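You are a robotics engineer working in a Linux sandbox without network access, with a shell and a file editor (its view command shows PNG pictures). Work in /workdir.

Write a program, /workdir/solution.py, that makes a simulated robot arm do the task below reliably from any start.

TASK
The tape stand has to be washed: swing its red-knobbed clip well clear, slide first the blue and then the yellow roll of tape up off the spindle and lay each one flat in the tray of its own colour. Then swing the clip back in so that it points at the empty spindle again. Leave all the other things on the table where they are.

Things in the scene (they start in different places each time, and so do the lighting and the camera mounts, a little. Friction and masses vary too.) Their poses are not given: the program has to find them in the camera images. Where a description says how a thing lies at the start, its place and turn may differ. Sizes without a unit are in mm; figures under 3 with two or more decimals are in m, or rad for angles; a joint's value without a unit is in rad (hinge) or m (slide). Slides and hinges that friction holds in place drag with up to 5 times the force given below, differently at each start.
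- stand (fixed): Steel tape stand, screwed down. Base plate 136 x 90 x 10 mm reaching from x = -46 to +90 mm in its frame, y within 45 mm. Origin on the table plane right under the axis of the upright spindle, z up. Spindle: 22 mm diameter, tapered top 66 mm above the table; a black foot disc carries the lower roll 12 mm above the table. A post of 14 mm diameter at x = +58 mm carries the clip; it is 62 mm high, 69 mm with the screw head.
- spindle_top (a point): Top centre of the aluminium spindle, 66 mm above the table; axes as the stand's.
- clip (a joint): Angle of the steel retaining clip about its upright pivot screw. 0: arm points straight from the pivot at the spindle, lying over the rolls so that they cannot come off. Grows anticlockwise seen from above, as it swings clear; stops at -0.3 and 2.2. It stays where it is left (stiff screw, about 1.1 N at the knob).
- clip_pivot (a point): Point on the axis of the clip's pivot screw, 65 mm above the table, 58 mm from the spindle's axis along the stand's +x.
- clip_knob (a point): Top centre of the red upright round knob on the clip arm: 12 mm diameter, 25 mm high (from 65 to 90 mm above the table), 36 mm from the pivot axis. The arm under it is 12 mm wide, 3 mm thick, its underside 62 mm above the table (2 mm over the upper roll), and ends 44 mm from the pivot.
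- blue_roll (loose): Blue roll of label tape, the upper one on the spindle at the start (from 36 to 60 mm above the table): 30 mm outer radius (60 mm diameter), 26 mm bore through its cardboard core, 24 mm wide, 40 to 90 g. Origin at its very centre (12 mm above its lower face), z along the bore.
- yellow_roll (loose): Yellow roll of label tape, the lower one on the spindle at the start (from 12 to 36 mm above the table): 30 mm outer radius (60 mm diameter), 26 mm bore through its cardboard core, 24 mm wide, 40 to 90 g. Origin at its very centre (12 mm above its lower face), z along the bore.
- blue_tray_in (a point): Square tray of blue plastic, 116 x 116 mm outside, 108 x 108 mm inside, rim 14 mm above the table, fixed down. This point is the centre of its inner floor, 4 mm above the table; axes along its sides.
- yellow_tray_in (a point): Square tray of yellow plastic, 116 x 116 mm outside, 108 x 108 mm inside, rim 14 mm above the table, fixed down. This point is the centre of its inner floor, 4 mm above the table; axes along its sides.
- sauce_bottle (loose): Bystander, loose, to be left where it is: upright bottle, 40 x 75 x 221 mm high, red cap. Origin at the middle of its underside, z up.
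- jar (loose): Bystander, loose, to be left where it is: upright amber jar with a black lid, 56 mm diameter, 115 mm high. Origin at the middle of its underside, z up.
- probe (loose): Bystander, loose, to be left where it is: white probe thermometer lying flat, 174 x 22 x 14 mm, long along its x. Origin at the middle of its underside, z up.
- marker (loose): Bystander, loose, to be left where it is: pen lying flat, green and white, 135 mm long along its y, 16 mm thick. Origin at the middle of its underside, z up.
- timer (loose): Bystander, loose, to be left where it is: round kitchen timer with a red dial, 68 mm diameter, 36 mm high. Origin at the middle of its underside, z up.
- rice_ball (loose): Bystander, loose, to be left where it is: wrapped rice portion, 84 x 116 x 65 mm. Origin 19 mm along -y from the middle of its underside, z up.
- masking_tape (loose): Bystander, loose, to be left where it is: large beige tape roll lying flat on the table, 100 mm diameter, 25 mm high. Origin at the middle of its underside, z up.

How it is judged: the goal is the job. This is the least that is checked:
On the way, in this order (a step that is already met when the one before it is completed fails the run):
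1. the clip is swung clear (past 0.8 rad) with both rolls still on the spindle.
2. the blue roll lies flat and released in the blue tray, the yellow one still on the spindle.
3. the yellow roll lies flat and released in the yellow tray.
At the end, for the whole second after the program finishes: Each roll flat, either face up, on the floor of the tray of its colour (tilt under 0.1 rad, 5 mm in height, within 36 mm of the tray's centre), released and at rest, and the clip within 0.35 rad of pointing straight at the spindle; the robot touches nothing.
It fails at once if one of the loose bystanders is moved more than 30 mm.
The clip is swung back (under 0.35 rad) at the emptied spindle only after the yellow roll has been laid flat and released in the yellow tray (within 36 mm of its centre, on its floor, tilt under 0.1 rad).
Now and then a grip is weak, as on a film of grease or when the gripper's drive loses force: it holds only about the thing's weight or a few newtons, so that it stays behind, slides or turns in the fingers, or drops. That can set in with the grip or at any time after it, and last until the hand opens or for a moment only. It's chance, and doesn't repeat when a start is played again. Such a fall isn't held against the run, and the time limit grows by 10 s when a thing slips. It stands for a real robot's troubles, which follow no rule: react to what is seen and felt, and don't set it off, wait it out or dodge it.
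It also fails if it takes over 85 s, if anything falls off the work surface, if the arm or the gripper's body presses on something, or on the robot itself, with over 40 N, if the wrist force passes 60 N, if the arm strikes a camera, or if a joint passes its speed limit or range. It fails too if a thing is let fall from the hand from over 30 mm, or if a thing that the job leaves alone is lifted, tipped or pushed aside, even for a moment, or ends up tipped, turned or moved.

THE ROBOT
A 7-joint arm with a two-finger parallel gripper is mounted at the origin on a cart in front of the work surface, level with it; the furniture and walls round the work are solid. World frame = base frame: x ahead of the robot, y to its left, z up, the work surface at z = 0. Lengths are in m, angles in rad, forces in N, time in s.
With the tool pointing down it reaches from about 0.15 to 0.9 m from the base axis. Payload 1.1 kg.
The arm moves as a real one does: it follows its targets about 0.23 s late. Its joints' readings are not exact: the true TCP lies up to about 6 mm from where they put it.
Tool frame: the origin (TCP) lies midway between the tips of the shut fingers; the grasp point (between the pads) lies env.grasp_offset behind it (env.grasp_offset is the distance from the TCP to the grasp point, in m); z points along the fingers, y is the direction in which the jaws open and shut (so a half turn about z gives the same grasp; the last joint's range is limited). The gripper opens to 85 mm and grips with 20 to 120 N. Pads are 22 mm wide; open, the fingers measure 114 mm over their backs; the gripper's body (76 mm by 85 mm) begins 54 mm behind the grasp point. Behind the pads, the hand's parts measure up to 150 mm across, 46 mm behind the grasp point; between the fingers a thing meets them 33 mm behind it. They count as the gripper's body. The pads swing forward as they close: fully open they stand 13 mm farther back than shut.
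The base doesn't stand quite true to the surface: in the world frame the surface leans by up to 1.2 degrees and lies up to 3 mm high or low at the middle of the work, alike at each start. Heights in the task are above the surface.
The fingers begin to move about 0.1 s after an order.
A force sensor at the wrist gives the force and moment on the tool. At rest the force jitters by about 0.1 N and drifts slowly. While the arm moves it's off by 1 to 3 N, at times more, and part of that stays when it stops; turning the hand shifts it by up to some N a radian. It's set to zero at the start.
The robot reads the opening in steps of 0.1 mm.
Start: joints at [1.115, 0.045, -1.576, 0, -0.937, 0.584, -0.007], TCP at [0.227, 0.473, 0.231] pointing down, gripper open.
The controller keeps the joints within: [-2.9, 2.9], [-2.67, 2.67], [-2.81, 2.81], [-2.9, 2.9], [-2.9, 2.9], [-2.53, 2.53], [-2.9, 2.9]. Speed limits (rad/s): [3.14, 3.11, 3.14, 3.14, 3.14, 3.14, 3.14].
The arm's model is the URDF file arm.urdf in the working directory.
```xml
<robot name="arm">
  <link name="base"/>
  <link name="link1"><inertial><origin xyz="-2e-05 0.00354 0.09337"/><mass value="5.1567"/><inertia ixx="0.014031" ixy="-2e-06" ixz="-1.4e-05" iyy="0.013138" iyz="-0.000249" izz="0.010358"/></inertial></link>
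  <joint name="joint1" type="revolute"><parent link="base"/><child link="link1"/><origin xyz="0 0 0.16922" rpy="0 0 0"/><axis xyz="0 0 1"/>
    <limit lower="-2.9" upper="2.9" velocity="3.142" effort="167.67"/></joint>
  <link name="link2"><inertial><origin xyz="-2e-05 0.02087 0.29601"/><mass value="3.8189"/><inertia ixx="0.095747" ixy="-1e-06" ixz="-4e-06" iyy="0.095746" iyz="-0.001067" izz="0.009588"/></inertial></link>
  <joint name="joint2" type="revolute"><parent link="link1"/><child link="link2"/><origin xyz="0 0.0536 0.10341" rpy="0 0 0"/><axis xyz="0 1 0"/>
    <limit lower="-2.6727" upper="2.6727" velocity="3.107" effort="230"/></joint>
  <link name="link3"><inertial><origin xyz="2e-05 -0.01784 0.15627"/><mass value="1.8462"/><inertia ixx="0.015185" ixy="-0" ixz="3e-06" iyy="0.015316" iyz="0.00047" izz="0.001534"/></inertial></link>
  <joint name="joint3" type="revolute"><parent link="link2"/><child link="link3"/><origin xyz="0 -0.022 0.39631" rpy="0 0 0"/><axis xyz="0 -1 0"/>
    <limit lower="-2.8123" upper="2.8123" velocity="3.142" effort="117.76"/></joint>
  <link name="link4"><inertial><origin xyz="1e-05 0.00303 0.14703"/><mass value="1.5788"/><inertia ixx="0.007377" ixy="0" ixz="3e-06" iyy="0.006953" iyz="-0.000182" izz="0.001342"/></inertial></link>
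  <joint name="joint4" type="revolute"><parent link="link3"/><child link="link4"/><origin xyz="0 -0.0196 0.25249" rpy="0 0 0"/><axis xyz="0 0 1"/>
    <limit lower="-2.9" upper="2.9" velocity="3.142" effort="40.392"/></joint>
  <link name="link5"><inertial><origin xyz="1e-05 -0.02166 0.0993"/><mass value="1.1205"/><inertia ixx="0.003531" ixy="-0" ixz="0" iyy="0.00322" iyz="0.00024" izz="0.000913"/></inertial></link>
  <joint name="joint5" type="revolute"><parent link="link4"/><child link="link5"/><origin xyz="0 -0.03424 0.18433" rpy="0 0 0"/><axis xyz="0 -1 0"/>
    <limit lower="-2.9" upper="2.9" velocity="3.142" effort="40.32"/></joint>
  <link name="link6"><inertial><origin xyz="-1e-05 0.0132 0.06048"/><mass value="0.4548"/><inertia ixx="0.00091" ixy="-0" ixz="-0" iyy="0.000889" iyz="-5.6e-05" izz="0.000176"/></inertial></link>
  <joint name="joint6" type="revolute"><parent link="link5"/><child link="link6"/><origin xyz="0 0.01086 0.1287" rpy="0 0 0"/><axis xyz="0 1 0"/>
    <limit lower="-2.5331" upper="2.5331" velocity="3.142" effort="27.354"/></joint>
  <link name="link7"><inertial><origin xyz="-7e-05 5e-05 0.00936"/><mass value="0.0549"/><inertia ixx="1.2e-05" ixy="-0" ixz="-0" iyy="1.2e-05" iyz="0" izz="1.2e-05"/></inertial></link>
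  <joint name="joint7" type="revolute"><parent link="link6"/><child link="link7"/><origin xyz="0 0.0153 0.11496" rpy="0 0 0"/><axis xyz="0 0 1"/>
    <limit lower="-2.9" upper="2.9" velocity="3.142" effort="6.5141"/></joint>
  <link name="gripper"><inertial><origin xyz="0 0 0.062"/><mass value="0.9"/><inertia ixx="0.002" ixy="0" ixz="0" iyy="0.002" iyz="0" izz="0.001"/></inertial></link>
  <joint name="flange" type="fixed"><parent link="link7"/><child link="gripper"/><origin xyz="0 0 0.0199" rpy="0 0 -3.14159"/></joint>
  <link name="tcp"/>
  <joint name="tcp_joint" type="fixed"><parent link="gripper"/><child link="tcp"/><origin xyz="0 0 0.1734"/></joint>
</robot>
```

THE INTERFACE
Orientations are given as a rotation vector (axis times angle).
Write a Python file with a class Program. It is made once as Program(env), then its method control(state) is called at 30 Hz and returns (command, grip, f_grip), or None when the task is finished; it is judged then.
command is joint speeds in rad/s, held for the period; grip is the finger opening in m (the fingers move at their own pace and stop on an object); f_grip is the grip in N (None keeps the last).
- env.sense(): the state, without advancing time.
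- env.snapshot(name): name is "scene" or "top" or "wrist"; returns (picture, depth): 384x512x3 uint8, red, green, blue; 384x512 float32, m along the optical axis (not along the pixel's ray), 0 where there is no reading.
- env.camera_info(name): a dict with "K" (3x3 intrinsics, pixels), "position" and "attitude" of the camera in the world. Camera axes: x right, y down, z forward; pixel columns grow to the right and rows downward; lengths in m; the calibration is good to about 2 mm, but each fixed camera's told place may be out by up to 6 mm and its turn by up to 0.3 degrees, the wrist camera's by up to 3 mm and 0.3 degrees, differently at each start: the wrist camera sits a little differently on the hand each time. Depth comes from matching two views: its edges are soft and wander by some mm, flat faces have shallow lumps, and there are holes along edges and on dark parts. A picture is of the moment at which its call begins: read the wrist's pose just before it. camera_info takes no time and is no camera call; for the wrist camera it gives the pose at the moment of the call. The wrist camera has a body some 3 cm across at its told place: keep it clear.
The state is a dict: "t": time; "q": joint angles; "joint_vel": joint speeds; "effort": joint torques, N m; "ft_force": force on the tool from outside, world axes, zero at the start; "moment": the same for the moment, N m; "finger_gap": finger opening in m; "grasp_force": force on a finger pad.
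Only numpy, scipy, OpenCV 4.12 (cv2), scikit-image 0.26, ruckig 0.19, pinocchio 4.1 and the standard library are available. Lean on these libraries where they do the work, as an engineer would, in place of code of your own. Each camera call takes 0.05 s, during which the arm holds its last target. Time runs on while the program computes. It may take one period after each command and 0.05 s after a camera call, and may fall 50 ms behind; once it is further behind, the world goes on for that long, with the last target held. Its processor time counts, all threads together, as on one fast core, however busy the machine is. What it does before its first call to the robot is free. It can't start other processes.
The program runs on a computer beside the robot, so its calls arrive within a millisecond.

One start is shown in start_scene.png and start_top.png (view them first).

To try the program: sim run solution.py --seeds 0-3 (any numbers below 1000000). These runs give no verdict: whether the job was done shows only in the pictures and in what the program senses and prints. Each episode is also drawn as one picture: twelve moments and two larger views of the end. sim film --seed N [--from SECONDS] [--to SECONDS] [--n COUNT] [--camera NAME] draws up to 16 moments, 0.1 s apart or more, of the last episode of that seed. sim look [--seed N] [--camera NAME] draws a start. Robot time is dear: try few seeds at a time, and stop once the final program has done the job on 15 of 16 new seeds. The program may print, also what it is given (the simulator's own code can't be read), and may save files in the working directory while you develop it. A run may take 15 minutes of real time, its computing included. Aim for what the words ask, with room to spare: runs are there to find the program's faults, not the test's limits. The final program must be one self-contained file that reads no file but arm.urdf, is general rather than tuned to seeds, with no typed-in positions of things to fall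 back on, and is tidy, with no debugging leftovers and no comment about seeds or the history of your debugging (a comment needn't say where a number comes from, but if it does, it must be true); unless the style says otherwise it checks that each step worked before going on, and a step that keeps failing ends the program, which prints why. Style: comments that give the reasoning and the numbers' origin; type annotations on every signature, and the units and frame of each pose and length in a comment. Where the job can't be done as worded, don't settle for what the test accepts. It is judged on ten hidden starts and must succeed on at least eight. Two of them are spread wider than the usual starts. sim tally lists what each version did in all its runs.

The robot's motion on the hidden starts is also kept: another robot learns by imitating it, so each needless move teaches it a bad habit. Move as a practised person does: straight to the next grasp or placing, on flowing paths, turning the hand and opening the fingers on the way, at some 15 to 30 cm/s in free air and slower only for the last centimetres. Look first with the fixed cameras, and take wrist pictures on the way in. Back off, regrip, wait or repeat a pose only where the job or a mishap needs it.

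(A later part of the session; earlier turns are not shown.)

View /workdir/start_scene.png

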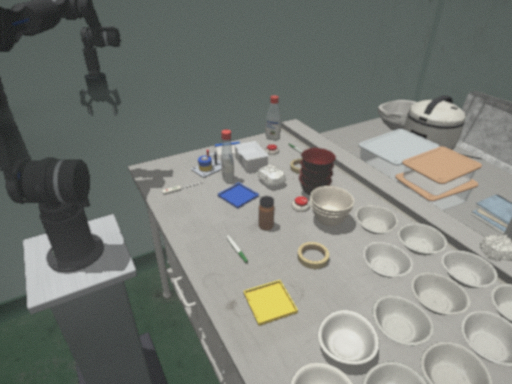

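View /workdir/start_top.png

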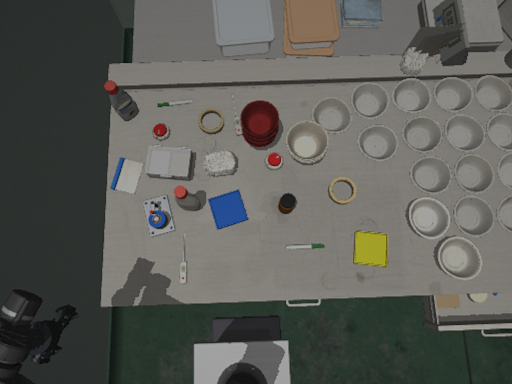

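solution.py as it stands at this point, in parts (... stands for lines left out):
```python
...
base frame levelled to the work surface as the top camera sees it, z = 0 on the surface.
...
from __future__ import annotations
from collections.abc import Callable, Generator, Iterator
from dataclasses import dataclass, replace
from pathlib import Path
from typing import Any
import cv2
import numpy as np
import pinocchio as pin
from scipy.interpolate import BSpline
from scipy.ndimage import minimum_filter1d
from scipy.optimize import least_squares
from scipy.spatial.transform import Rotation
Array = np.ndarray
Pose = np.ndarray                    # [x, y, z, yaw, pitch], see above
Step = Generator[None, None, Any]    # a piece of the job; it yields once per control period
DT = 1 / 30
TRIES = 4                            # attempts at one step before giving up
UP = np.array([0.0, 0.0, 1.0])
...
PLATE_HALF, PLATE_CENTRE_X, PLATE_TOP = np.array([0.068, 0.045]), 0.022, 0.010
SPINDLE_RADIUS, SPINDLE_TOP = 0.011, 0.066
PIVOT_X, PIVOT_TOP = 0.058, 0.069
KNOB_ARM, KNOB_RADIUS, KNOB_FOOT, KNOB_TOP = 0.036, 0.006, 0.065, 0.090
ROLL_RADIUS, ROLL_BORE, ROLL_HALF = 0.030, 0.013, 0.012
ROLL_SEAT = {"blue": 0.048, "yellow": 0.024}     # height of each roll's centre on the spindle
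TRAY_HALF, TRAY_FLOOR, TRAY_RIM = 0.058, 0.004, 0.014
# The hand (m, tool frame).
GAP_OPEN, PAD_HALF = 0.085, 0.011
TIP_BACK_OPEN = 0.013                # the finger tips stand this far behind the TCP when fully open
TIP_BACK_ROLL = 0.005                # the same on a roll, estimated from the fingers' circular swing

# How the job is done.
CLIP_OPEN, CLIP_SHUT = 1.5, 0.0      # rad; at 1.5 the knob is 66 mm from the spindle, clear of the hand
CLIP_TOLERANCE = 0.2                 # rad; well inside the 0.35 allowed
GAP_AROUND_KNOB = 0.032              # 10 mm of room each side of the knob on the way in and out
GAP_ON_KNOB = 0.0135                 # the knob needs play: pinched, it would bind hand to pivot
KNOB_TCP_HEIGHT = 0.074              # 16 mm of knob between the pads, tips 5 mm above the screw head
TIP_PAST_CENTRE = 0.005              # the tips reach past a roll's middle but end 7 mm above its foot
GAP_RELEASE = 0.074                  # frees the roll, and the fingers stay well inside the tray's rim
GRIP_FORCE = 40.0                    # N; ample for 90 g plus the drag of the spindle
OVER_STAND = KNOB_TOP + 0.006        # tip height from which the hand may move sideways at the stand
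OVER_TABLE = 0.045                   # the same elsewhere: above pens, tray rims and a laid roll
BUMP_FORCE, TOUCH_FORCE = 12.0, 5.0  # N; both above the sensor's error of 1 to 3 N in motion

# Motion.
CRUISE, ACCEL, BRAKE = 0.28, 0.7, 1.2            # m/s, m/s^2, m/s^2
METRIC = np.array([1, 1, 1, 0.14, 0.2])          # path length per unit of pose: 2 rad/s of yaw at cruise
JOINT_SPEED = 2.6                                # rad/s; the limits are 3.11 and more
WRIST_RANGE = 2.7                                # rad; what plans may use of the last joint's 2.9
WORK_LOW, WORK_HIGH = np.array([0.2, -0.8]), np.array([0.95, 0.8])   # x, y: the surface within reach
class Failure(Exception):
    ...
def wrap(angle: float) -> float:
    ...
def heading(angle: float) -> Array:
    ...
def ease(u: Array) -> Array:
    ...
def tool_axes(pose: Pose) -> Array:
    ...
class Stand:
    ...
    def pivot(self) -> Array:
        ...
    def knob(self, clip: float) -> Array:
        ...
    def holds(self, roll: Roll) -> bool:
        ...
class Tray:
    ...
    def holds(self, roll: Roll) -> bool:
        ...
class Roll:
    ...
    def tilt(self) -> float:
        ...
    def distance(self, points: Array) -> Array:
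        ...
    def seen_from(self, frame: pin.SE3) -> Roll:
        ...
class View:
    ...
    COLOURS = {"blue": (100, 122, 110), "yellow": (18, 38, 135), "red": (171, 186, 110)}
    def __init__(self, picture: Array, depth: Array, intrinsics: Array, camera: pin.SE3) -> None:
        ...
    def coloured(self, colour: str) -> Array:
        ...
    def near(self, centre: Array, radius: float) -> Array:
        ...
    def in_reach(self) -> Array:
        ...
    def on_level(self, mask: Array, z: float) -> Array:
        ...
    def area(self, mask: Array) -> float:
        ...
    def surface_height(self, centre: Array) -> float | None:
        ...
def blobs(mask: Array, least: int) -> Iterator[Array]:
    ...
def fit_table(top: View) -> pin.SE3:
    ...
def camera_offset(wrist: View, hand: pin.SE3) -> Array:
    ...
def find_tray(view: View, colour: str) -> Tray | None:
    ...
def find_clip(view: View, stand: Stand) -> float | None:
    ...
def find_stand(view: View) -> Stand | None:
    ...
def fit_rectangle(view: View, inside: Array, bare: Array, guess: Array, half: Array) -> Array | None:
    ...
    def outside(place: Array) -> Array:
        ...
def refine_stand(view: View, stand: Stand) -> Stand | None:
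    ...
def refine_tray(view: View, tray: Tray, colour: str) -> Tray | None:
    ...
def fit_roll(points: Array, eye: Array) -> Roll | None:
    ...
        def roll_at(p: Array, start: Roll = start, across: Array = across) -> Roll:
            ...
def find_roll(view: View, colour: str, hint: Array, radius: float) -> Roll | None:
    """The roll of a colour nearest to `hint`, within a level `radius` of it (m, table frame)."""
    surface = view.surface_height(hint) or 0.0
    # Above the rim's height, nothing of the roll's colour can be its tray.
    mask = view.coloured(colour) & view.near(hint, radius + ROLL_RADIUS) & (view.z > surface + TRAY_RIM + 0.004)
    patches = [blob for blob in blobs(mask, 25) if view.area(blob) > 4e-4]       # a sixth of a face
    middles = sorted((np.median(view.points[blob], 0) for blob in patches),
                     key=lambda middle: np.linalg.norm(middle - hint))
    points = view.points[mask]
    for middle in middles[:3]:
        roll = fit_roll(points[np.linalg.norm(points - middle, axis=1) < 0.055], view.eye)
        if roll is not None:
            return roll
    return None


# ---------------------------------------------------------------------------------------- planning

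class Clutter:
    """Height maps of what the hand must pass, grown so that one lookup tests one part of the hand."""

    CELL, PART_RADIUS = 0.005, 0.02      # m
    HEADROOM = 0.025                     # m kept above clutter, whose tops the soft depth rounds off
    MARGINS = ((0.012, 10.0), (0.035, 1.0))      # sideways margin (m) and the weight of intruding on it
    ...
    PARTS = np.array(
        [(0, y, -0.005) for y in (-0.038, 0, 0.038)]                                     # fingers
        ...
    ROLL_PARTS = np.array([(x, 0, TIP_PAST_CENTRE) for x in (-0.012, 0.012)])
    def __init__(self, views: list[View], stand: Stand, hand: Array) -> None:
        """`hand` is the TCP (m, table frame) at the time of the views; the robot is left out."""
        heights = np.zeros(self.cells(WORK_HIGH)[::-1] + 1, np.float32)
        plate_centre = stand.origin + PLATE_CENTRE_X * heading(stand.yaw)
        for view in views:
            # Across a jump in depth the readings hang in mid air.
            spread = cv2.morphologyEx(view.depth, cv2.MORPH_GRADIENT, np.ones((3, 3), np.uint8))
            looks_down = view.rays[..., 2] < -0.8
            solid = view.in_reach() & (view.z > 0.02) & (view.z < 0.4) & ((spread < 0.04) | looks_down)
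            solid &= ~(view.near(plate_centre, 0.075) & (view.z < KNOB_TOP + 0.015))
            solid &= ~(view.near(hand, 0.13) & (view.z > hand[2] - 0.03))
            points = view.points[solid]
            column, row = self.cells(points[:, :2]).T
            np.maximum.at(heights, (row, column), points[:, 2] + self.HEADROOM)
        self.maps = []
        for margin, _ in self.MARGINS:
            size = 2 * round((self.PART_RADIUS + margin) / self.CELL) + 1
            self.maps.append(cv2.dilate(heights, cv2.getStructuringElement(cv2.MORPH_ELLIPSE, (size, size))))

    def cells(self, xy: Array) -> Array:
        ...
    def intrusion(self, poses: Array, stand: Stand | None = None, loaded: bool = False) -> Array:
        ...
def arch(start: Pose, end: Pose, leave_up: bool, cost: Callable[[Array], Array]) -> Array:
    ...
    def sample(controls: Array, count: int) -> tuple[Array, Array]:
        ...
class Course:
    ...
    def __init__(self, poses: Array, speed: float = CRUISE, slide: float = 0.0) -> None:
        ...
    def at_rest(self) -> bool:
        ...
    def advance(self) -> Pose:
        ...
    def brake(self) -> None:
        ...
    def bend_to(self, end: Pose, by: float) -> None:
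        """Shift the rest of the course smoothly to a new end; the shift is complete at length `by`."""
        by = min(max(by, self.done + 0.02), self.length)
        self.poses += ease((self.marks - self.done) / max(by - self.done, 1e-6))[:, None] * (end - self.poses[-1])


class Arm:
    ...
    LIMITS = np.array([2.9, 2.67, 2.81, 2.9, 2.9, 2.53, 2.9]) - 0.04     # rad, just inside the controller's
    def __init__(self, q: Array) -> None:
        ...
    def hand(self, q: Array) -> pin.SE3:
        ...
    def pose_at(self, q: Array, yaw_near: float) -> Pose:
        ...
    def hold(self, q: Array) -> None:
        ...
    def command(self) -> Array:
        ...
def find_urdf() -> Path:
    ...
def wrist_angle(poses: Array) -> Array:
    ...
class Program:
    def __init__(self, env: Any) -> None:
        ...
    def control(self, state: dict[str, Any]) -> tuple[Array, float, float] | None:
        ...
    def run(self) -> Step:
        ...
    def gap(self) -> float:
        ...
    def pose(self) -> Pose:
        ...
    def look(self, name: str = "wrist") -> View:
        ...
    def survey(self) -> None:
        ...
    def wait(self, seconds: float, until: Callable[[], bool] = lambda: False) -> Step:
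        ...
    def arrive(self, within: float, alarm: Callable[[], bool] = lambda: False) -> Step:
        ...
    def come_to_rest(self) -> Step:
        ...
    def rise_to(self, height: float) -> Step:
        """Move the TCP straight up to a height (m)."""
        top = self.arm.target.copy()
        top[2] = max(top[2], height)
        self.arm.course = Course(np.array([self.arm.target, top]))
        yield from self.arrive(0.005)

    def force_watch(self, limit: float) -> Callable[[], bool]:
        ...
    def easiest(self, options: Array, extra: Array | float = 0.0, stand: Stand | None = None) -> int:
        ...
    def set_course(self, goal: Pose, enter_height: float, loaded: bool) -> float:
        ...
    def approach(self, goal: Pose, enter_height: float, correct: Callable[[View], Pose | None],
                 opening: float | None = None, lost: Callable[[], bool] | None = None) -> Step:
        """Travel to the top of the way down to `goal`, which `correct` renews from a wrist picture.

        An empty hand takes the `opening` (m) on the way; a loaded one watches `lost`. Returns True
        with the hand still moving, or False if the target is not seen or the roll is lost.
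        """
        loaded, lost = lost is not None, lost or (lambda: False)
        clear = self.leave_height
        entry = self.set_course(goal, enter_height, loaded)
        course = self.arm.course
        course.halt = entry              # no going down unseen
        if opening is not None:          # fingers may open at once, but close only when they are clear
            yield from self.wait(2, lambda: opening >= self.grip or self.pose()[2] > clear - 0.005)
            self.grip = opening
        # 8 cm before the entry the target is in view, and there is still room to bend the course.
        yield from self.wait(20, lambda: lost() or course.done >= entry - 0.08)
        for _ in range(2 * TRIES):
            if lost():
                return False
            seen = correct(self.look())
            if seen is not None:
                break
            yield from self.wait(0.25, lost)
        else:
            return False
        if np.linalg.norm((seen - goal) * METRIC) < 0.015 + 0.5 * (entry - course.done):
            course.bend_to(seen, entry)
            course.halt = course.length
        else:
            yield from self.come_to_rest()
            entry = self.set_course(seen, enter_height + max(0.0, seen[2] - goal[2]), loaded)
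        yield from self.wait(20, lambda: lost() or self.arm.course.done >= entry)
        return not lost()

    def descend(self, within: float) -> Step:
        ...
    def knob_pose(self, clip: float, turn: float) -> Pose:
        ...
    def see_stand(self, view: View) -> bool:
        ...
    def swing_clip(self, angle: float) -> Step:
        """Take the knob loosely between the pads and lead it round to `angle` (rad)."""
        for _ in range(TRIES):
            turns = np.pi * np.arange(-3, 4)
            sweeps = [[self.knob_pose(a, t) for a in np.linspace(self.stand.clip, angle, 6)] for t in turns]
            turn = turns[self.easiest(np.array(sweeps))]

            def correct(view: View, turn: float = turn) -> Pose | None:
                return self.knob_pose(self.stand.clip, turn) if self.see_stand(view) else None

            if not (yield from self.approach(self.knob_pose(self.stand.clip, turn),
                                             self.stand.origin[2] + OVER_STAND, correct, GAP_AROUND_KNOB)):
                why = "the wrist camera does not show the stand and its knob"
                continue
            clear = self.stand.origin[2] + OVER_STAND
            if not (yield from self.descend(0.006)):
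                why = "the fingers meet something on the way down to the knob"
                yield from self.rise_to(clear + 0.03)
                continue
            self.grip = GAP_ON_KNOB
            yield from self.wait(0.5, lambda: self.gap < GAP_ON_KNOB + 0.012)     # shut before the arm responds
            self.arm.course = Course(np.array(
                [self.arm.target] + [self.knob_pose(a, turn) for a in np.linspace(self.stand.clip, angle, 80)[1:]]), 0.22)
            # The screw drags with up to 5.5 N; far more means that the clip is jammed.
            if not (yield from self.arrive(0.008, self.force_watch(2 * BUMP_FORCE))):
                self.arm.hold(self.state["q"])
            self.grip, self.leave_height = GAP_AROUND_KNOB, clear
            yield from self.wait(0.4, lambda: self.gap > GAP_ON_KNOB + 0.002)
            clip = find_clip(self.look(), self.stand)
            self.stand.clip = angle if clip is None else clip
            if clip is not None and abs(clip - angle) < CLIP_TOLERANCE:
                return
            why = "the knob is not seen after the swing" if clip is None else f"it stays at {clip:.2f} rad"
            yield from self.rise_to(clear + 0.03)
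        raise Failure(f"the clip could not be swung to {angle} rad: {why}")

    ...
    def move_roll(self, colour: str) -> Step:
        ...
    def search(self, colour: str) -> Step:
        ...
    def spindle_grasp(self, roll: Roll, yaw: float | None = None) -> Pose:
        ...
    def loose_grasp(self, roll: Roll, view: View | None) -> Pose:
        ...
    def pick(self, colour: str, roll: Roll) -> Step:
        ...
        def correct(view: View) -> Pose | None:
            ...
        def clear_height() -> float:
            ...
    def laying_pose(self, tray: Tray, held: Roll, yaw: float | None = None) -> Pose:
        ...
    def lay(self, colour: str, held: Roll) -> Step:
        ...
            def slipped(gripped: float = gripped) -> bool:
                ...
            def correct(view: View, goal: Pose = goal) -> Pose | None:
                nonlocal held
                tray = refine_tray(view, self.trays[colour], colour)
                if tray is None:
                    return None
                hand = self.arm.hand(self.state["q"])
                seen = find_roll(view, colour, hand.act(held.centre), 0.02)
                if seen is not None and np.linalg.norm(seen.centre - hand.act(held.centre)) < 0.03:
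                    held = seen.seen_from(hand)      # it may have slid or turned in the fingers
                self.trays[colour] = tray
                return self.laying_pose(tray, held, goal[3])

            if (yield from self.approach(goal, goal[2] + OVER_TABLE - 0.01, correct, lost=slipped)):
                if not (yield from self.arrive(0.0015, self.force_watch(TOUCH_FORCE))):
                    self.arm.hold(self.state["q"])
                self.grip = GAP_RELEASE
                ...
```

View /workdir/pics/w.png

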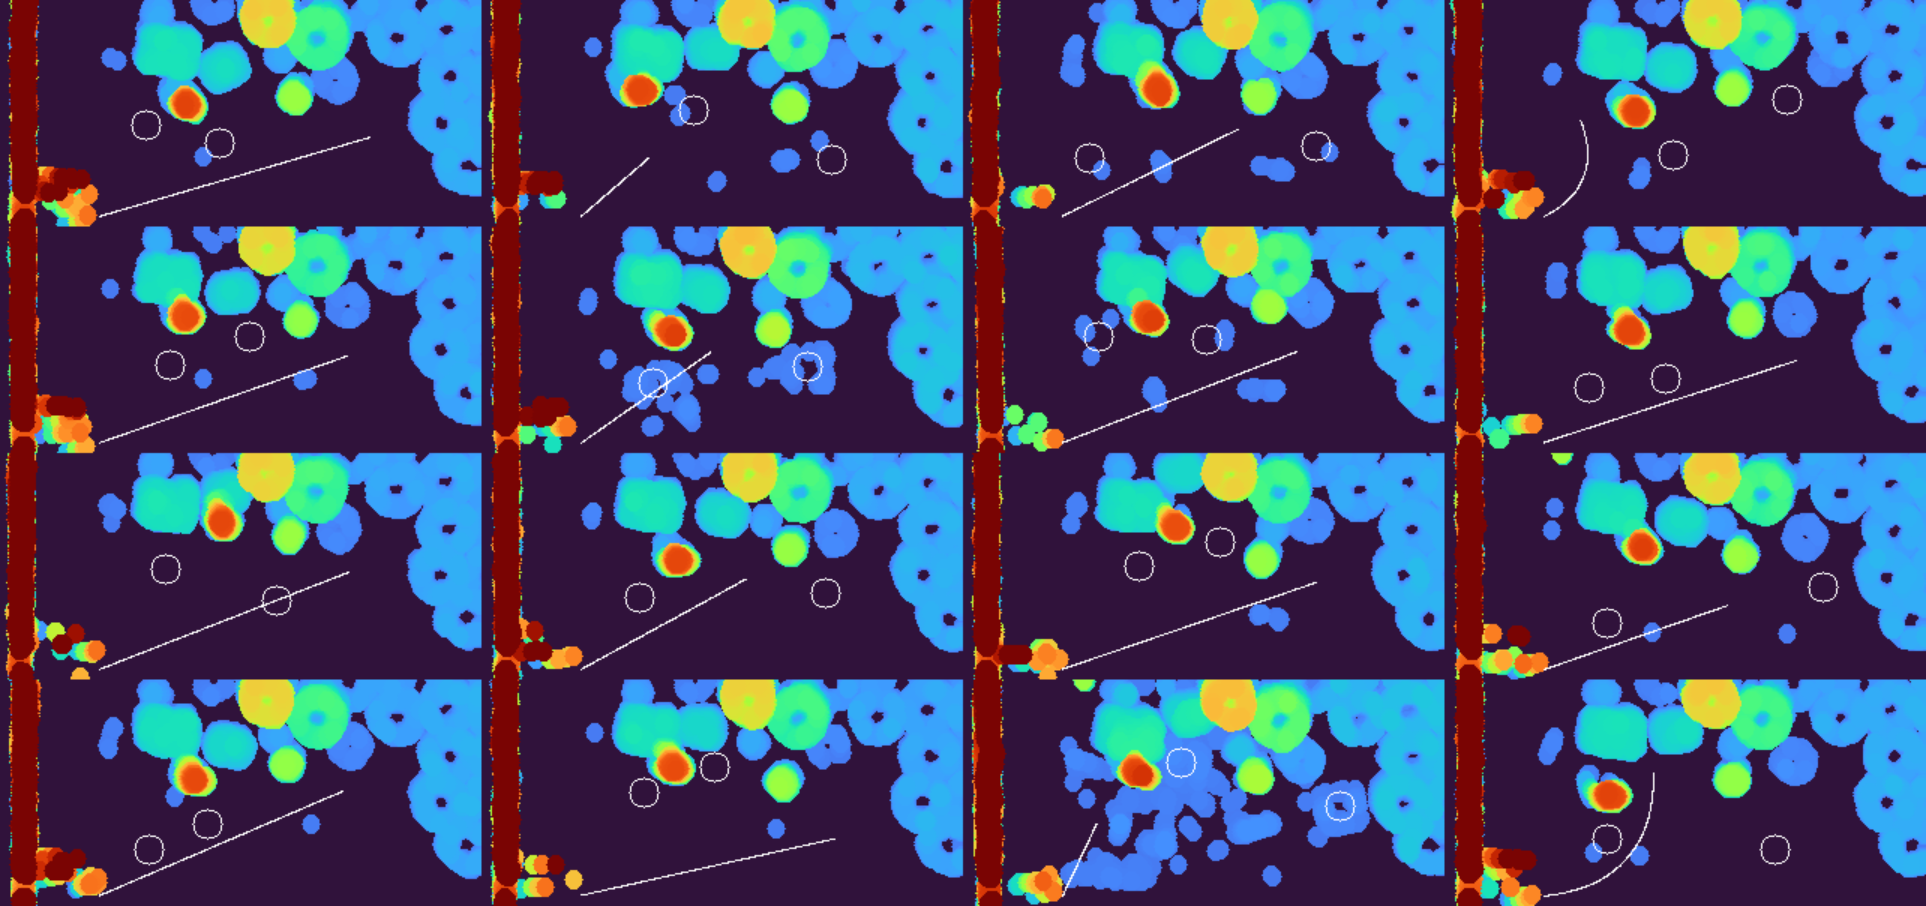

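```bash
cd /workdir; python - <<'E'
s=open('solution.py').read()
s=s.replace("""            solid = view.in_reach() & (view.z > 0.02) & (view.z < 0.4) & ((spread < 0.04) | looks_down)
""","""            solid = view.in_reach() & (view.z > self.LOWEST) & ((spread < 0.04) | looks_down)
""").replace("""            solid &= ~(view.near(hand, 0.13) & (view.z > hand[2] - 0.03))
""","""            robot = view.near(hand, 0.13) & (view.z > hand[2] - 0.03) | view.valid & (view.z > 0.4)
            solid &= cv2.dilate(robot.astype(np.uint8), np.ones((11, 11), np.uint8)) == 0
""").replace("""    HEADROOM = 0.025 ""","""    LOWEST = 0.032                       # m; anything lower is lost in noise and passes under OVER_TABLE
    HEADROOM = 0.025 """)
open('solution.py','w').write(s)
E
OPENBLAS_NUM_THREADS=1 python dev/t1.py >/dev/null
cat > dev/t2.py <<'E'
import pickle,glob,numpy as np,cv2,sys,time,pinocchio as pin
sys.path.insert(0,'.')
import solution as S
np.set_printoptions(precision=4,suppress=True,linewidth=160)
class Env:
    def sense(s): return s.st
    def camera_info(s,n): return s.d[n][0]
    def snapshot(s,n): return s.d[n][1:]
for f in sorted(glob.glob('data2/*')):
    pics=pickle.load(open(f,'rb'))[1];e=Env();e.st=pics[0][1];e.d={'top':pics[0][2:],'scene':pics[0][2:],'wrist':pics[1][2:]}
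    p=S.Program(e);p.survey();s0=p.stand;print(p.camera_shift,s0)
    for j in range(2,7):
        e.st=pics[j][1];e.d['wrist']=pics[j][2:];t=time.process_time();v=p.look();t1=time.process_time();s=S.refine_stand(v,s0);t2=time.process_time()
        r=S.find_roll(v,'blue',s0.origin,.06);t3=time.process_time()
        print(' ',s.origin,round(s.yaw,3),round(s.clip,3),r.centre-s.origin,round(r.tilt,3),np.diff([t,t1,t2,t3]),getattr(S.refine_tray(v,p.trays['yellow'],'yellow'),'origin',0)-p.trays['yellow'].origin)
E
OPENBLAS_NUM_THREADS=1 python dev/t2.py
```

View /workdir/pics/w.png

```text
[ 0.0021 -0.0014 -0.    ] Stand(origin=array([ 0.4768, -0.4168,  0.    ]), yaw=np.float64(-0.862154118288972), clip=np.float64(-0.11891195224955631))
  [ 0.4806 -0.4187 -0.0064] -0.918 -0.096 [0.0001 0.0003 0.0481] 0.006 [0.0083 0.0186 0.0184] [ 0.      0.     -0.0054]
  [ 0.4797 -0.4185 -0.0066] -0.923 -0.112 [-0.0006 -0.0001  0.0482] 0.011 [0.0083 0.0158 0.0143] [ 0.      0.     -0.0054]
  [ 0.479  -0.4185 -0.0067] -0.919 -0.116 [-0.0004 -0.0005  0.0481] 0.009 [0.0071 0.0165 0.0159] [-0.476  -0.0716  0.    ]
  [ 0.4791 -0.4184 -0.0066] -0.92 -0.115 [-0.0005 -0.0007  0.0482] 0.004 [0.0079 0.0179 0.0176] [-0.476  -0.0716  0.    ]
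  [ 0.4777 -0.4189 -0.0067] -0.914 -0.144 [-0.0002 -0.0009  0.0483] 0.003 [0.0079 0.0145 0.0176] [-0.476  -0.0716  0.    ]
[ 0.0003 -0.0006 -0.    ] Stand(origin=array([0.5243, 0.3388, 0.    ]), yaw=np.float64(0.8228768108053366), clip=np.float64(0.3371669872113263))
  [ 0.5271  0.3501 -0.0043] 0.778 0.321 [ 0.0005 -0.0008  0.0481] 0.006 [0.007  0.0183 0.0174] [ 0.      0.     -0.0054]
  [ 0.5266  0.3492 -0.0045] 0.785 0.322 [0.0004 0.0006 0.0479] 0.007 [0.0075 0.0167 0.0163] [ 0.      0.     -0.0051]
  [ 0.5264  0.3486 -0.0046] 0.788 0.311 [0.0003 0.001  0.048 ] 0.008 [0.0074 0.0185 0.0171] [-0.4347 -0.0419  0.    ]
  [ 0.5266  0.3487 -0.0045] 0.788 0.311 [0.0003 0.0007 0.0482] 0.004 [0.0078 0.0166 0.02  ] [-0.4347 -0.0419  0.    ]
  [ 0.5276  0.3481 -0.0045] 0.788 0.288 [-0.0005  0.0003  0.048 ] 0.006 [0.0077 0.0193 0.0189] [ 0.0005  0.0093 -0.0048]
[ 0.0012  0.0016 -0.    ] Stand(origin=array([0.4183, 0.2233, 0.    ]), yaw=np.float64(1.1093382592181225), clip=np.float64(-0.06739942738770388))
  [0.424  0.2185 0.0016] 1.084 -0.063 [ 0.0003 -0.001   0.0478] 0.009 [0.0098 0.0183 0.0202] [ 0.0062 -0.005   0.002 ]
  [0.4229 0.2182 0.0011] 1.091 -0.041 [ 0.0012 -0.0005  0.0478] 0.001 [0.008  0.021  0.0178] [ 0.0053 -0.0054  0.0014]
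  [0.4226 0.218  0.0007] 1.095 -0.04 [0.0007 0.     0.0479] 0.003 [0.0085 0.0133 0.0151] [ 0.0048 -0.0057  0.001 ]
  [0.4227 0.2181 0.0007] 1.086 -0.048 [ 0.0011 -0.0002  0.0479] 0.001 [0.0075 0.0181 0.0187] [ 0.0047 -0.0059  0.001 ]
  [0.4247 0.2181 0.0008] 1.092 -0.084 [ 0.0004 -0.      0.0479] 0.005 [0.0094 0.0208 0.0184] [ 0.005  -0.0062  0.0013]
[ 0.0029 -0.0006 -0.    ] Stand(origin=array([ 0.5052, -0.0972,  0.    ]), yaw=np.float64(-0.7057657967664053), clip=np.float64(0.06819699160986659))
  [ 0.5038 -0.0972 -0.001 ] -0.755 0.074 [ 0.0006 -0.0007  0.0481] 0.012 [0.0099 0.0163 0.0154] [-0.004  -0.0012 -0.0002]
  [ 0.5031 -0.0971 -0.0009] -0.764 0.058 [-0.0001 -0.0016  0.0483] 0.008 [0.0091 0.0182 0.0191] [-0.0043 -0.0005 -0.0003]
  [ 0.5028 -0.0969 -0.0008] -0.761 0.061 [-0.0002 -0.0009  0.0482] 0.007 [0.0081 0.0206 0.0199] [-0.0044 -0.0007 -0.0002]
  [ 0.5028 -0.0969 -0.0008] -0.758 0.061 [-0.0003 -0.0009  0.0483] 0.007 [0.0093 0.0206 0.0246] [-0.0038 -0.0007 -0.0003]
  [ 0.5036 -0.0979 -0.001 ] -0.751 0.059 [0.0002 0.0001 0.0483] 0.008 [0.0077 0.0203 0.0241] [ 0.      0.     -0.0004]
```

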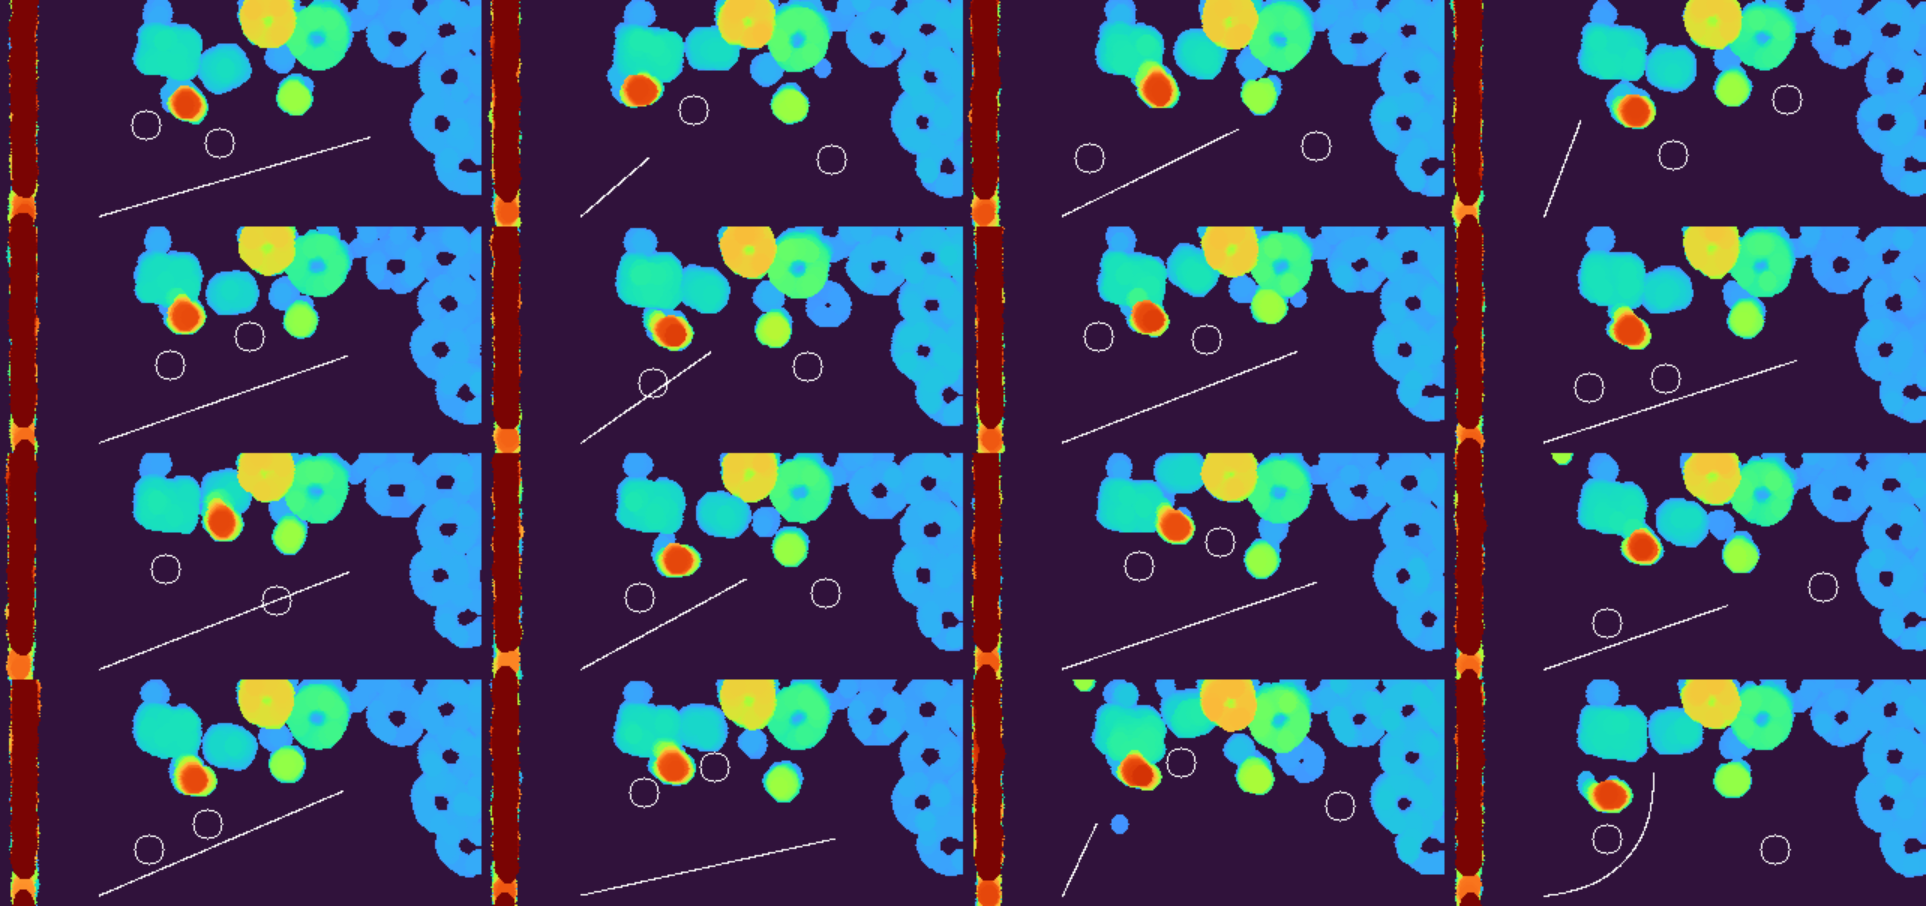

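```bash
cd /workdir; mkdir -p logs; cat > dev/tail.py <<'E'

import pickle, time
_P = Program
class Program(_P):
    FAULT = None
    def __init__(s, env):
        s.log=[]; s.pics=[]; s.ev=[]
        super().__init__(env)
    def look(s, name="wrist"):
        e=s.env; snap=e.snapshot; got=[]
        class W:
            def sense(_): return e.sense()
            def camera_info(_,n): got.append(e.camera_info(n)); return got[0]
            def snapshot(_,n): got.append(snap(n)); return got[1]
        s.env=W(); v=super().look(name); s.env=e
        s.pics.append((name,s.state,got[0],*got[1])); return v
    def laying_pose(s,tray,held,yaw=None):
        r=super().laying_pose(tray,held,yaw)
        if yaw is not None: print(f"{s.state['t']:.1f} lay held",(held.centre*1e3).round(1),round(held.tilt,3),r.round(3))
        return r
    def fault(s,st,r): return r
    def control(s, st):
        r=super().control(st)
        if r is None:
            pickle.dump(dict(log=s.log,pics=s.pics,table=s.arm.table.homogeneous,shift=s.camera_shift,stand=vars(s.stand),trays={c:vars(t) for c,t in s.trays.items()}),open(f'/workdir/logs/{time.time_ns()}.pkl','wb'))
        else:
            r=s.fault(st,r)
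            s.log.append(np.r_[st['t'],s.pose(),s.arm.target,st['ft_force'],st['finger_gap'],r[1],st['grasp_force'],st['q']])
        return r
E
cat > dev/run.sh <<'E'
cd /workdir; rm -f logs/*; cat solution.py dev/tail.py $2 > dev/logged.py; sim run dev/logged.py --seeds $1
E
cat > dev/plot.py <<'E'
import pickle,glob,sys,numpy as np,cv2
f=sorted(glob.glob('logs/*'))[int(sys.argv[1])];d=pickle.load(open(f,'rb'));L=np.array(d['log']);t=L[:,0]
W=1900;rows=[]
def plot(ys,name):
    im=np.full((200,W,3),255,np.uint8);lo=min(y.min() for y in ys);hi=max(y.max() for y in ys)+1e-9
    for k in range(int(t[-1])+1):
        x=int(k/t[-1]*(W-1));cv2.line(im,(x,0),(x,199),(225,225,225));cv2.putText(im,str(k),(x,195),0,.4,(0,0,0))
    for y,c in zip(ys,[(0,0,220),(0,150,0),(220,0,0)]): cv2.polylines(im,[np.c_[t/t[-1]*(W-1),190-(y-lo)/(hi-lo)*180].astype(np.int32)],False,c)
    for p in d['pics']: cv2.circle(im,(int(p[1]['t']/t[-1]*(W-1)),5),3,(0,0,0),-1)
    cv2.putText(im,f'{name} {lo:.3f}..{hi:.3f}',(5,25),0,.6,(0,0,0));rows.append(im)
plot([L[:,3],L[:,8]],'z');plot([np.r_[0,np.linalg.norm(np.diff(L[:,1:4],axis=0),axis=1)/np.diff(t)]],'speed');plot([L[:,4],L[:,5]],'yaw,pitch');plot(list(L[:,11:14].T),'F');plot([L[:,14],L[:,15],L[:,16]/1000],'gap')
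ps=[cv2.resize(p[3][...,::-1],(380,285)) for p in d['pics'] if p[0]=='wrist'][1:]
ps=ps[:15];ps+=[ps[0]*0]*(-len(ps)%5)
rows+=[np.hstack(ps[i:i+5]) for i in range(0,len(ps),5)]
cv2.imwrite('pics/w.png',np.vstack(rows))
E
bash dev/run.sh 0-1; python dev/plot.py 0
```

View /workdir/pics/w.png

```text
seed 0: ran (30.03 s)
  peaks (forces smoothed over 0.04 s; joint_speed as a share of its limit): {'wrist_N': 24.9, 'joint_speed': 0.53}
  printed:
    12.5 lay held [-0.6 -0.5 -8. ] 0.006 [ 0.534  0.318  0.002 -0.352  0.   ]
    21.1 lay held [-2.3 -0.3 -7.8] 0.006 [ 0.477  0.071  0.003 -0.612  0.   ]
    Done at 28.7 s: both rolls in their trays, clip at 0.15 rad.
seed 1: ran (24.03 s)
  peaks (forces smoothed over 0.04 s; joint_speed as a share of its limit): {'wrist_N': 28.95, 'joint_speed': 0.5}
  printed:
    9.2 lay held [-0.3 -0.2 -8.1] 0.003 [ 0.421 -0.367  0.01   1.394 -0.   ]
    16.2 lay held [ 0.3  0.2 -7.4] 0.005 [0.59  0.088 0.01  1.392 0.   ]
    Done at 22.7 s: both rolls in their trays, clip at 0.10 rad.
seed 0 drawn, picture: /workdir/pics/film_22_0.png
seed 1 drawn, picture: /workdir/pics/film_22_1.png
2 run
```

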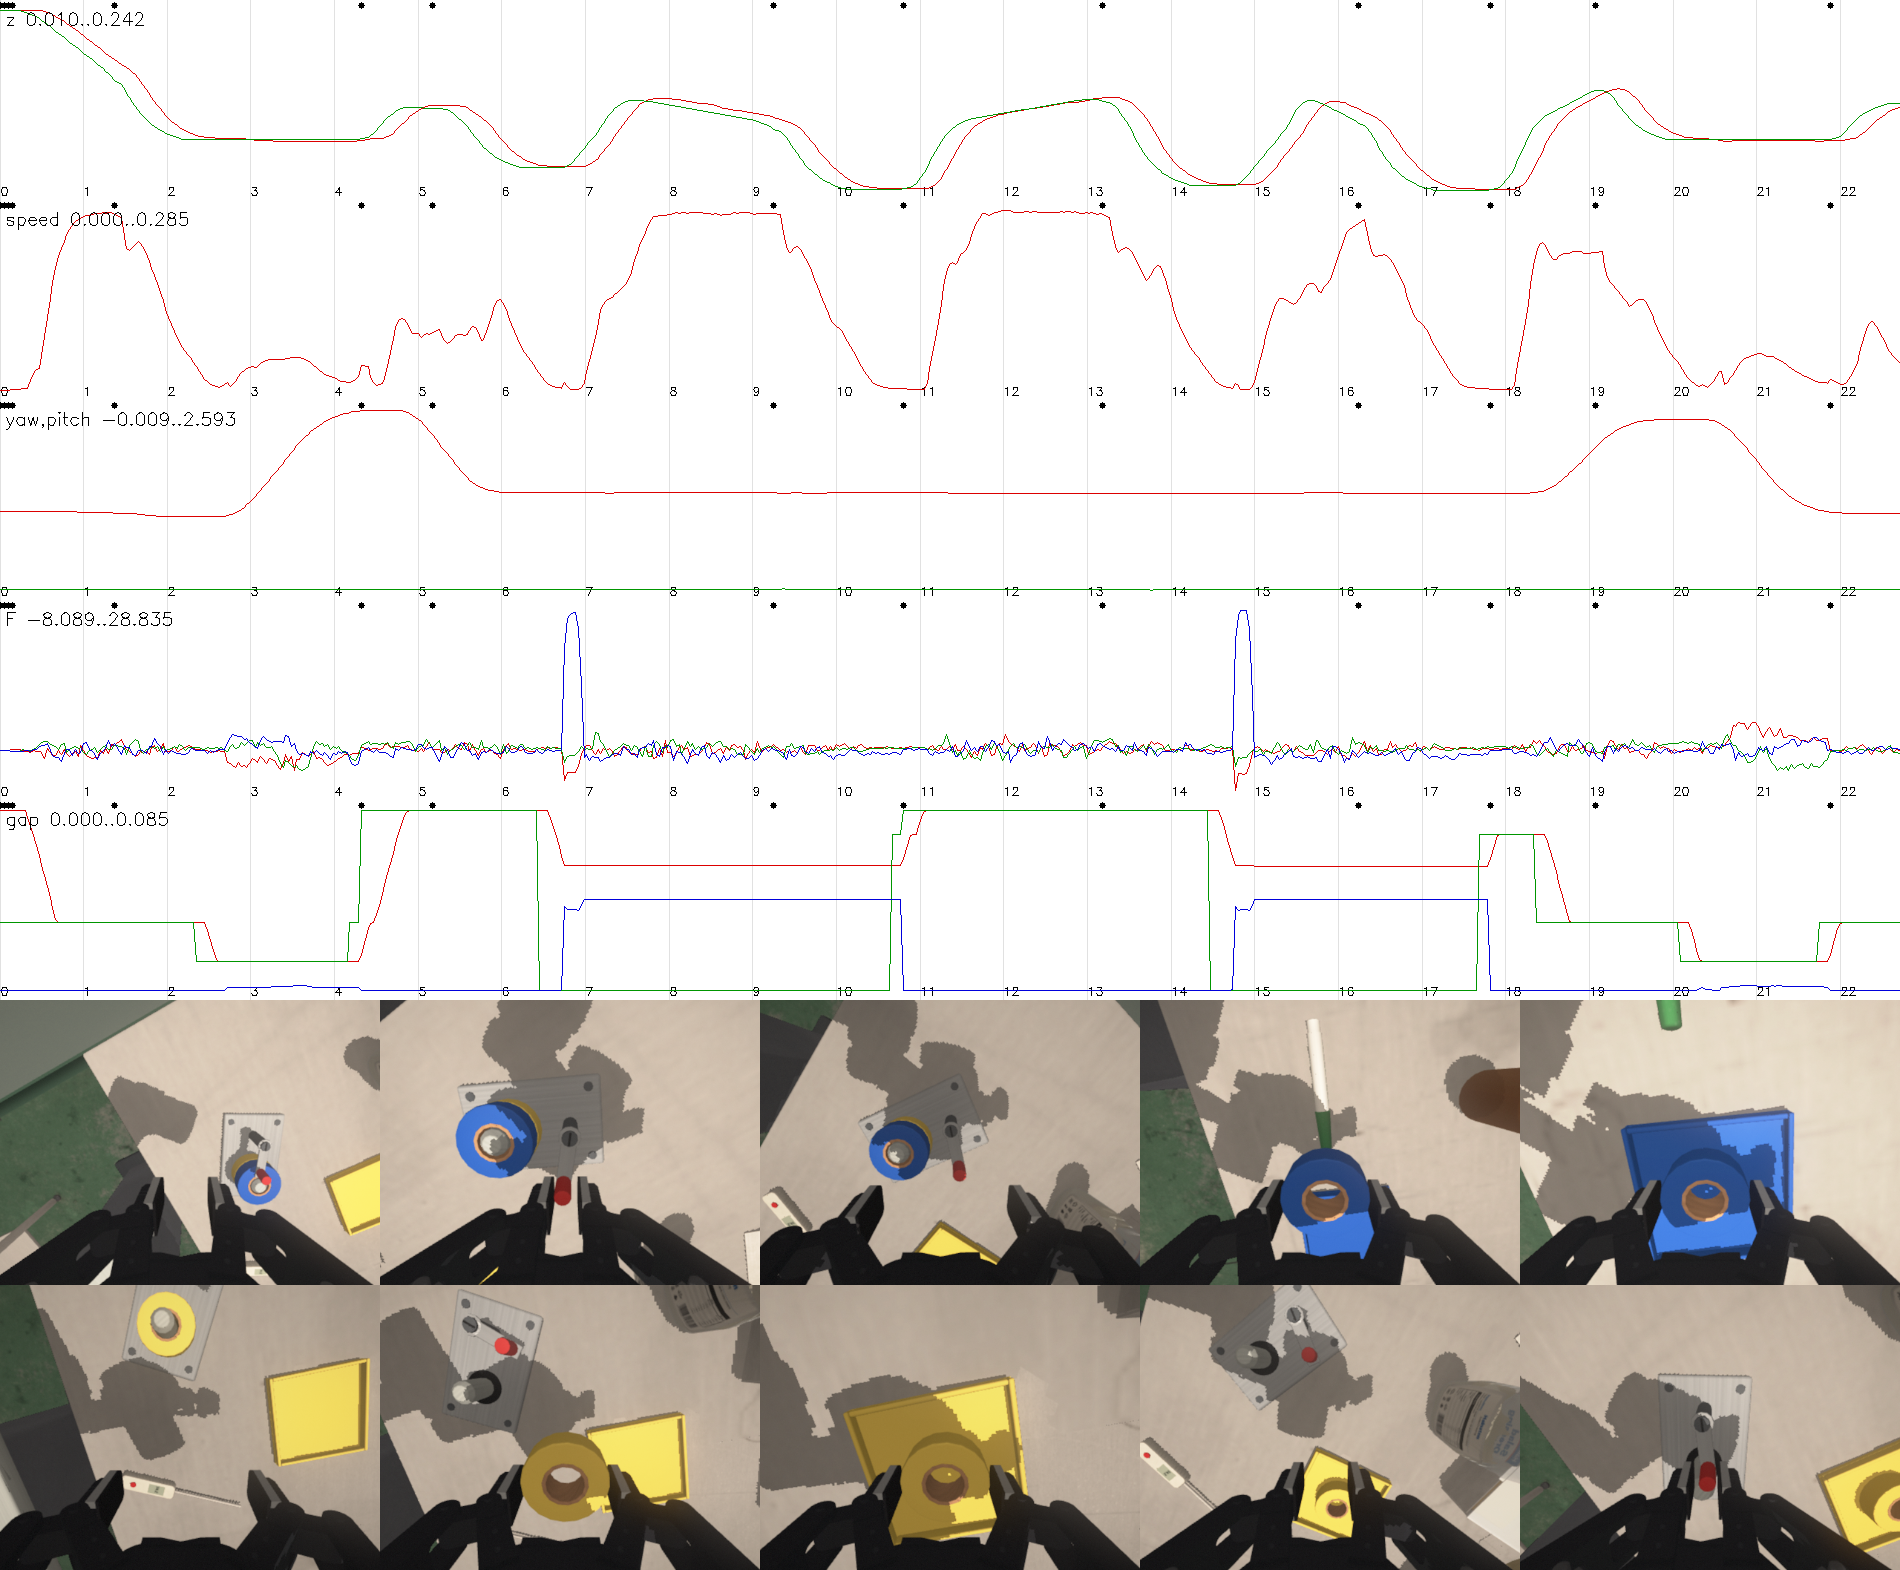

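```bash
cd /workdir; python - <<'E'
s=open('solution.py').read()
def rep(a,b):
    global s
    assert s.count(a)==1,(a,s.count(a))
    s=s.replace(a,b)
rep("""GRIP_FORCE = 40.0                    # N; ample for 90 g plus the drag of the spindle
""","""GRIP_FORCE = 25.0                    # N; ample for 90 g, and the closing pads press down with 0.7 of it
""")
rep("""GAP_RELEASE = 0.074                  # frees the roll, and the fingers stay well inside the tray's rim
""","")
rep("self.grip = GAP_RELEASE","self.grip = GAP_OPEN     # the tips draw back above the rim as they open")
rep("""CLIP_TOLERANCE = 0.2 ""","""CLIP_LEAD = 0.08                     # rad; measured lag of the clip behind the hand (play and give)
CLIP_TOLERANCE = 0.2 """)
rep("""            self.arm.course = Course(np.array(
                [self.arm.target] + [self.knob_pose(a, turn) for a in np.linspace(self.stand.clip, angle, 80)[1:]]), 0.22)
""","""            arc = np.linspace(self.stand.clip, angle + CLIP_LEAD * np.sign(angle - self.stand.clip), 80)
            self.arm.course = Course(np.array([self.knob_pose(a, turn) for a in arc]), speed=0.24)
""")
rep("""        # 8 cm before the entry the target is in view, and there is still room to bend the course.
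        yield from self.wait(20, lambda: lost() or course.done >= entry - 0.08)
""","""
        def in_view() -> bool:
            \"\"\"Whether the goal is near and not behind the fingers, or it is the last chance to look.\"\"\"
            x, y, _ = self.arm.hand(self.state["q"]).actInv(goal[:3])
            left = entry - course.done
            return left < 0.025 or (left < 0.08 and -0.04 < x < 0.09 and abs(y) < 0.11)

        yield from self.wait(20, lambda: lost() or in_view())
""")
rep("by = min(max(by, self.done + 0.02), self.length)","by = min(max(by, self.done + 0.045), self.length)")
rep("the shift is complete at length `by`.","complete at length `by` if there is room.")
open('solution.py','w').write(s)
E
bash dev/run.sh 2-9
```

```text
seed 2: ran (25.0 s)
  peaks (forces smoothed over 0.04 s; joint_speed as a share of its limit): {'wrist_N': 18.3, 'joint_speed': 0.58}
  printed:
    10.4 lay held [-1.4 -0.1 -8.9] 0.005 [ 0.424  0.38   0.006 -0.463  0.   ]
    17.1 lay held [-1.1 -0.1 -8.1] 0.012 [ 0.465 -0.377  0.008 -0.451  0.   ]
    Done at 23.7 s: both rolls in their trays, clip at 0.01 rad.
seed 3: ran (26.62 s)
  peaks (forces smoothed over 0.04 s; joint_speed as a share of its limit): {'wrist_N': 14.81, 'joint_speed': 0.55}
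  printed:
    9.9 lay held [-0.7 -0.1 -8.6] 0.004 [ 0.622 -0.334  0.     1.091  0.   ]
    18.4 lay held [-1.2  0.3 -8. ] 0.011 [0.437 0.051 0.004 1.081 0.   ]
    Done at 25.3 s: both rolls in their trays, clip at 0.07 rad.
seed 4: ran (23.13 s)
  peaks (forces smoothed over 0.04 s; joint_speed as a share of its limit): {'wrist_N': 16.53, 'joint_speed': 0.58}
  printed:
    8.8 lay held [-0.  -0.6 -8.9] 0.002 [ 0.436  0.232  0.008 -0.241  0.   ]
    15.0 lay held [-1.2  0.  -8.1] 0.005 [ 0.493 -0.287  0.008 -0.249 -0.   ]
    Done at 21.8 s: both rolls in their trays, clip at 0.01 rad.
seed 5: ran (30.07 s)
  peaks (forces smoothed over 0.04 s; joint_speed as a share of its limit): {'wrist_N': 16.44, 'joint_speed': 0.54}
  printed:
    10.6 lay held [-1.1 -0.4 -8.8] 0.002 [ 0.594 -0.032 -0.001  0.085 -0.   ]
    15.9 s: yellow roll: it slipped from the fingers.
    20.6 lay held [-1.9 -0.2 -8.9] 0.008 [ 0.498  0.24  -0.     0.08  -0.   ]
    Done at 28.8 s: both rolls in their trays, clip at 0.05 rad.
seed 6: ran (27.77 s)
  peaks (forces smoothed over 0.04 s; joint_speed as a share of its limit): {'wrist_N': 17.71, 'joint_speed': 0.52}
  printed:
    10.3 lay held [ 0.9 -0.2 -8.6] 0.01 [ 0.578 -0.007  0.002  0.658 -0.   ]
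    18.0 lay held [ 0.2  0.1 -8.3] 0.006 [ 0.586  0.352  0.003  0.654 -0.   ]
    Done at 26.5 s: both rolls in their trays, clip at 0.09 rad.
seed 7: ran (28.57 s)
  peaks (forces smoothed over 0.04 s; joint_speed as a share of its limit): {'wrist_N': 15.11, 'joint_speed': 0.54}
  printed:
    11.8 lay held [-0.1  0.  -9.1] 0.011 [ 0.417  0.323  0.    -0.063 -0.   ]
    19.9 lay held [-0.5 -0.2 -7.9] 0.012 [ 0.447  0.065  0.001 -0.063 -0.   ]
    Done at 27.3 s: both rolls in their trays, clip at 0.03 rad.
seed 8: ran (26.87 s)
  peaks (forces smoothed over 0.04 s; joint_speed as a share of its limit): {'wrist_N': 21.41, 'joint_speed': 0.51}
  printed:
    8.4 s: blue roll: it slipped from the fingers.
    12.2 lay held [-0.6  0.2 -8.4] 0.003 [ 0.489 -0.343  0.003  1.116  0.   ]
    18.5 lay held [-0.3  0.1 -8.1] 0.014 [ 0.471  0.278  0.004  1.107 -0.   ]
    Done at 25.6 s: both rolls in their trays, clip at 0.04 rad.
seed 9: ran (27.07 s)
  peaks (forces smoothed over 0.04 s; joint_speed as a share of its limit): {'wrist_N': 16.65, 'joint_speed': 0.56}
  printed:
    11.7 lay held [-1.6  0.5 -8.5] 0.007 [0.564 0.248 0.004 0.536 0.   ]
    19.0 lay held [-0.7  0.3 -7.5] 0.005 [ 0.457 -0.125  0.005  0.532  0.   ]
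    Done at 25.8 s: both rolls in their trays, clip at 0.09 rad.
seed 2 drawn, picture: /workdir/pics/film_30_2.png
seed 3 drawn, picture: /workdir/pics/film_30_3.png
seed 4 drawn, picture: /workdir/pics/film_30_4.png
seed 5 drawn, picture: /workdir/pics/film_30_5.png
seed 6 drawn, picture: /workdir/pics/film_30_6.png
seed 7 drawn, picture: /workdir/pics/film_30_7.png
seed 8 drawn, picture: /workdir/pics/film_30_8.png
seed 9 drawn, picture: /workdir/pics/film_30_9.png
8 run
```

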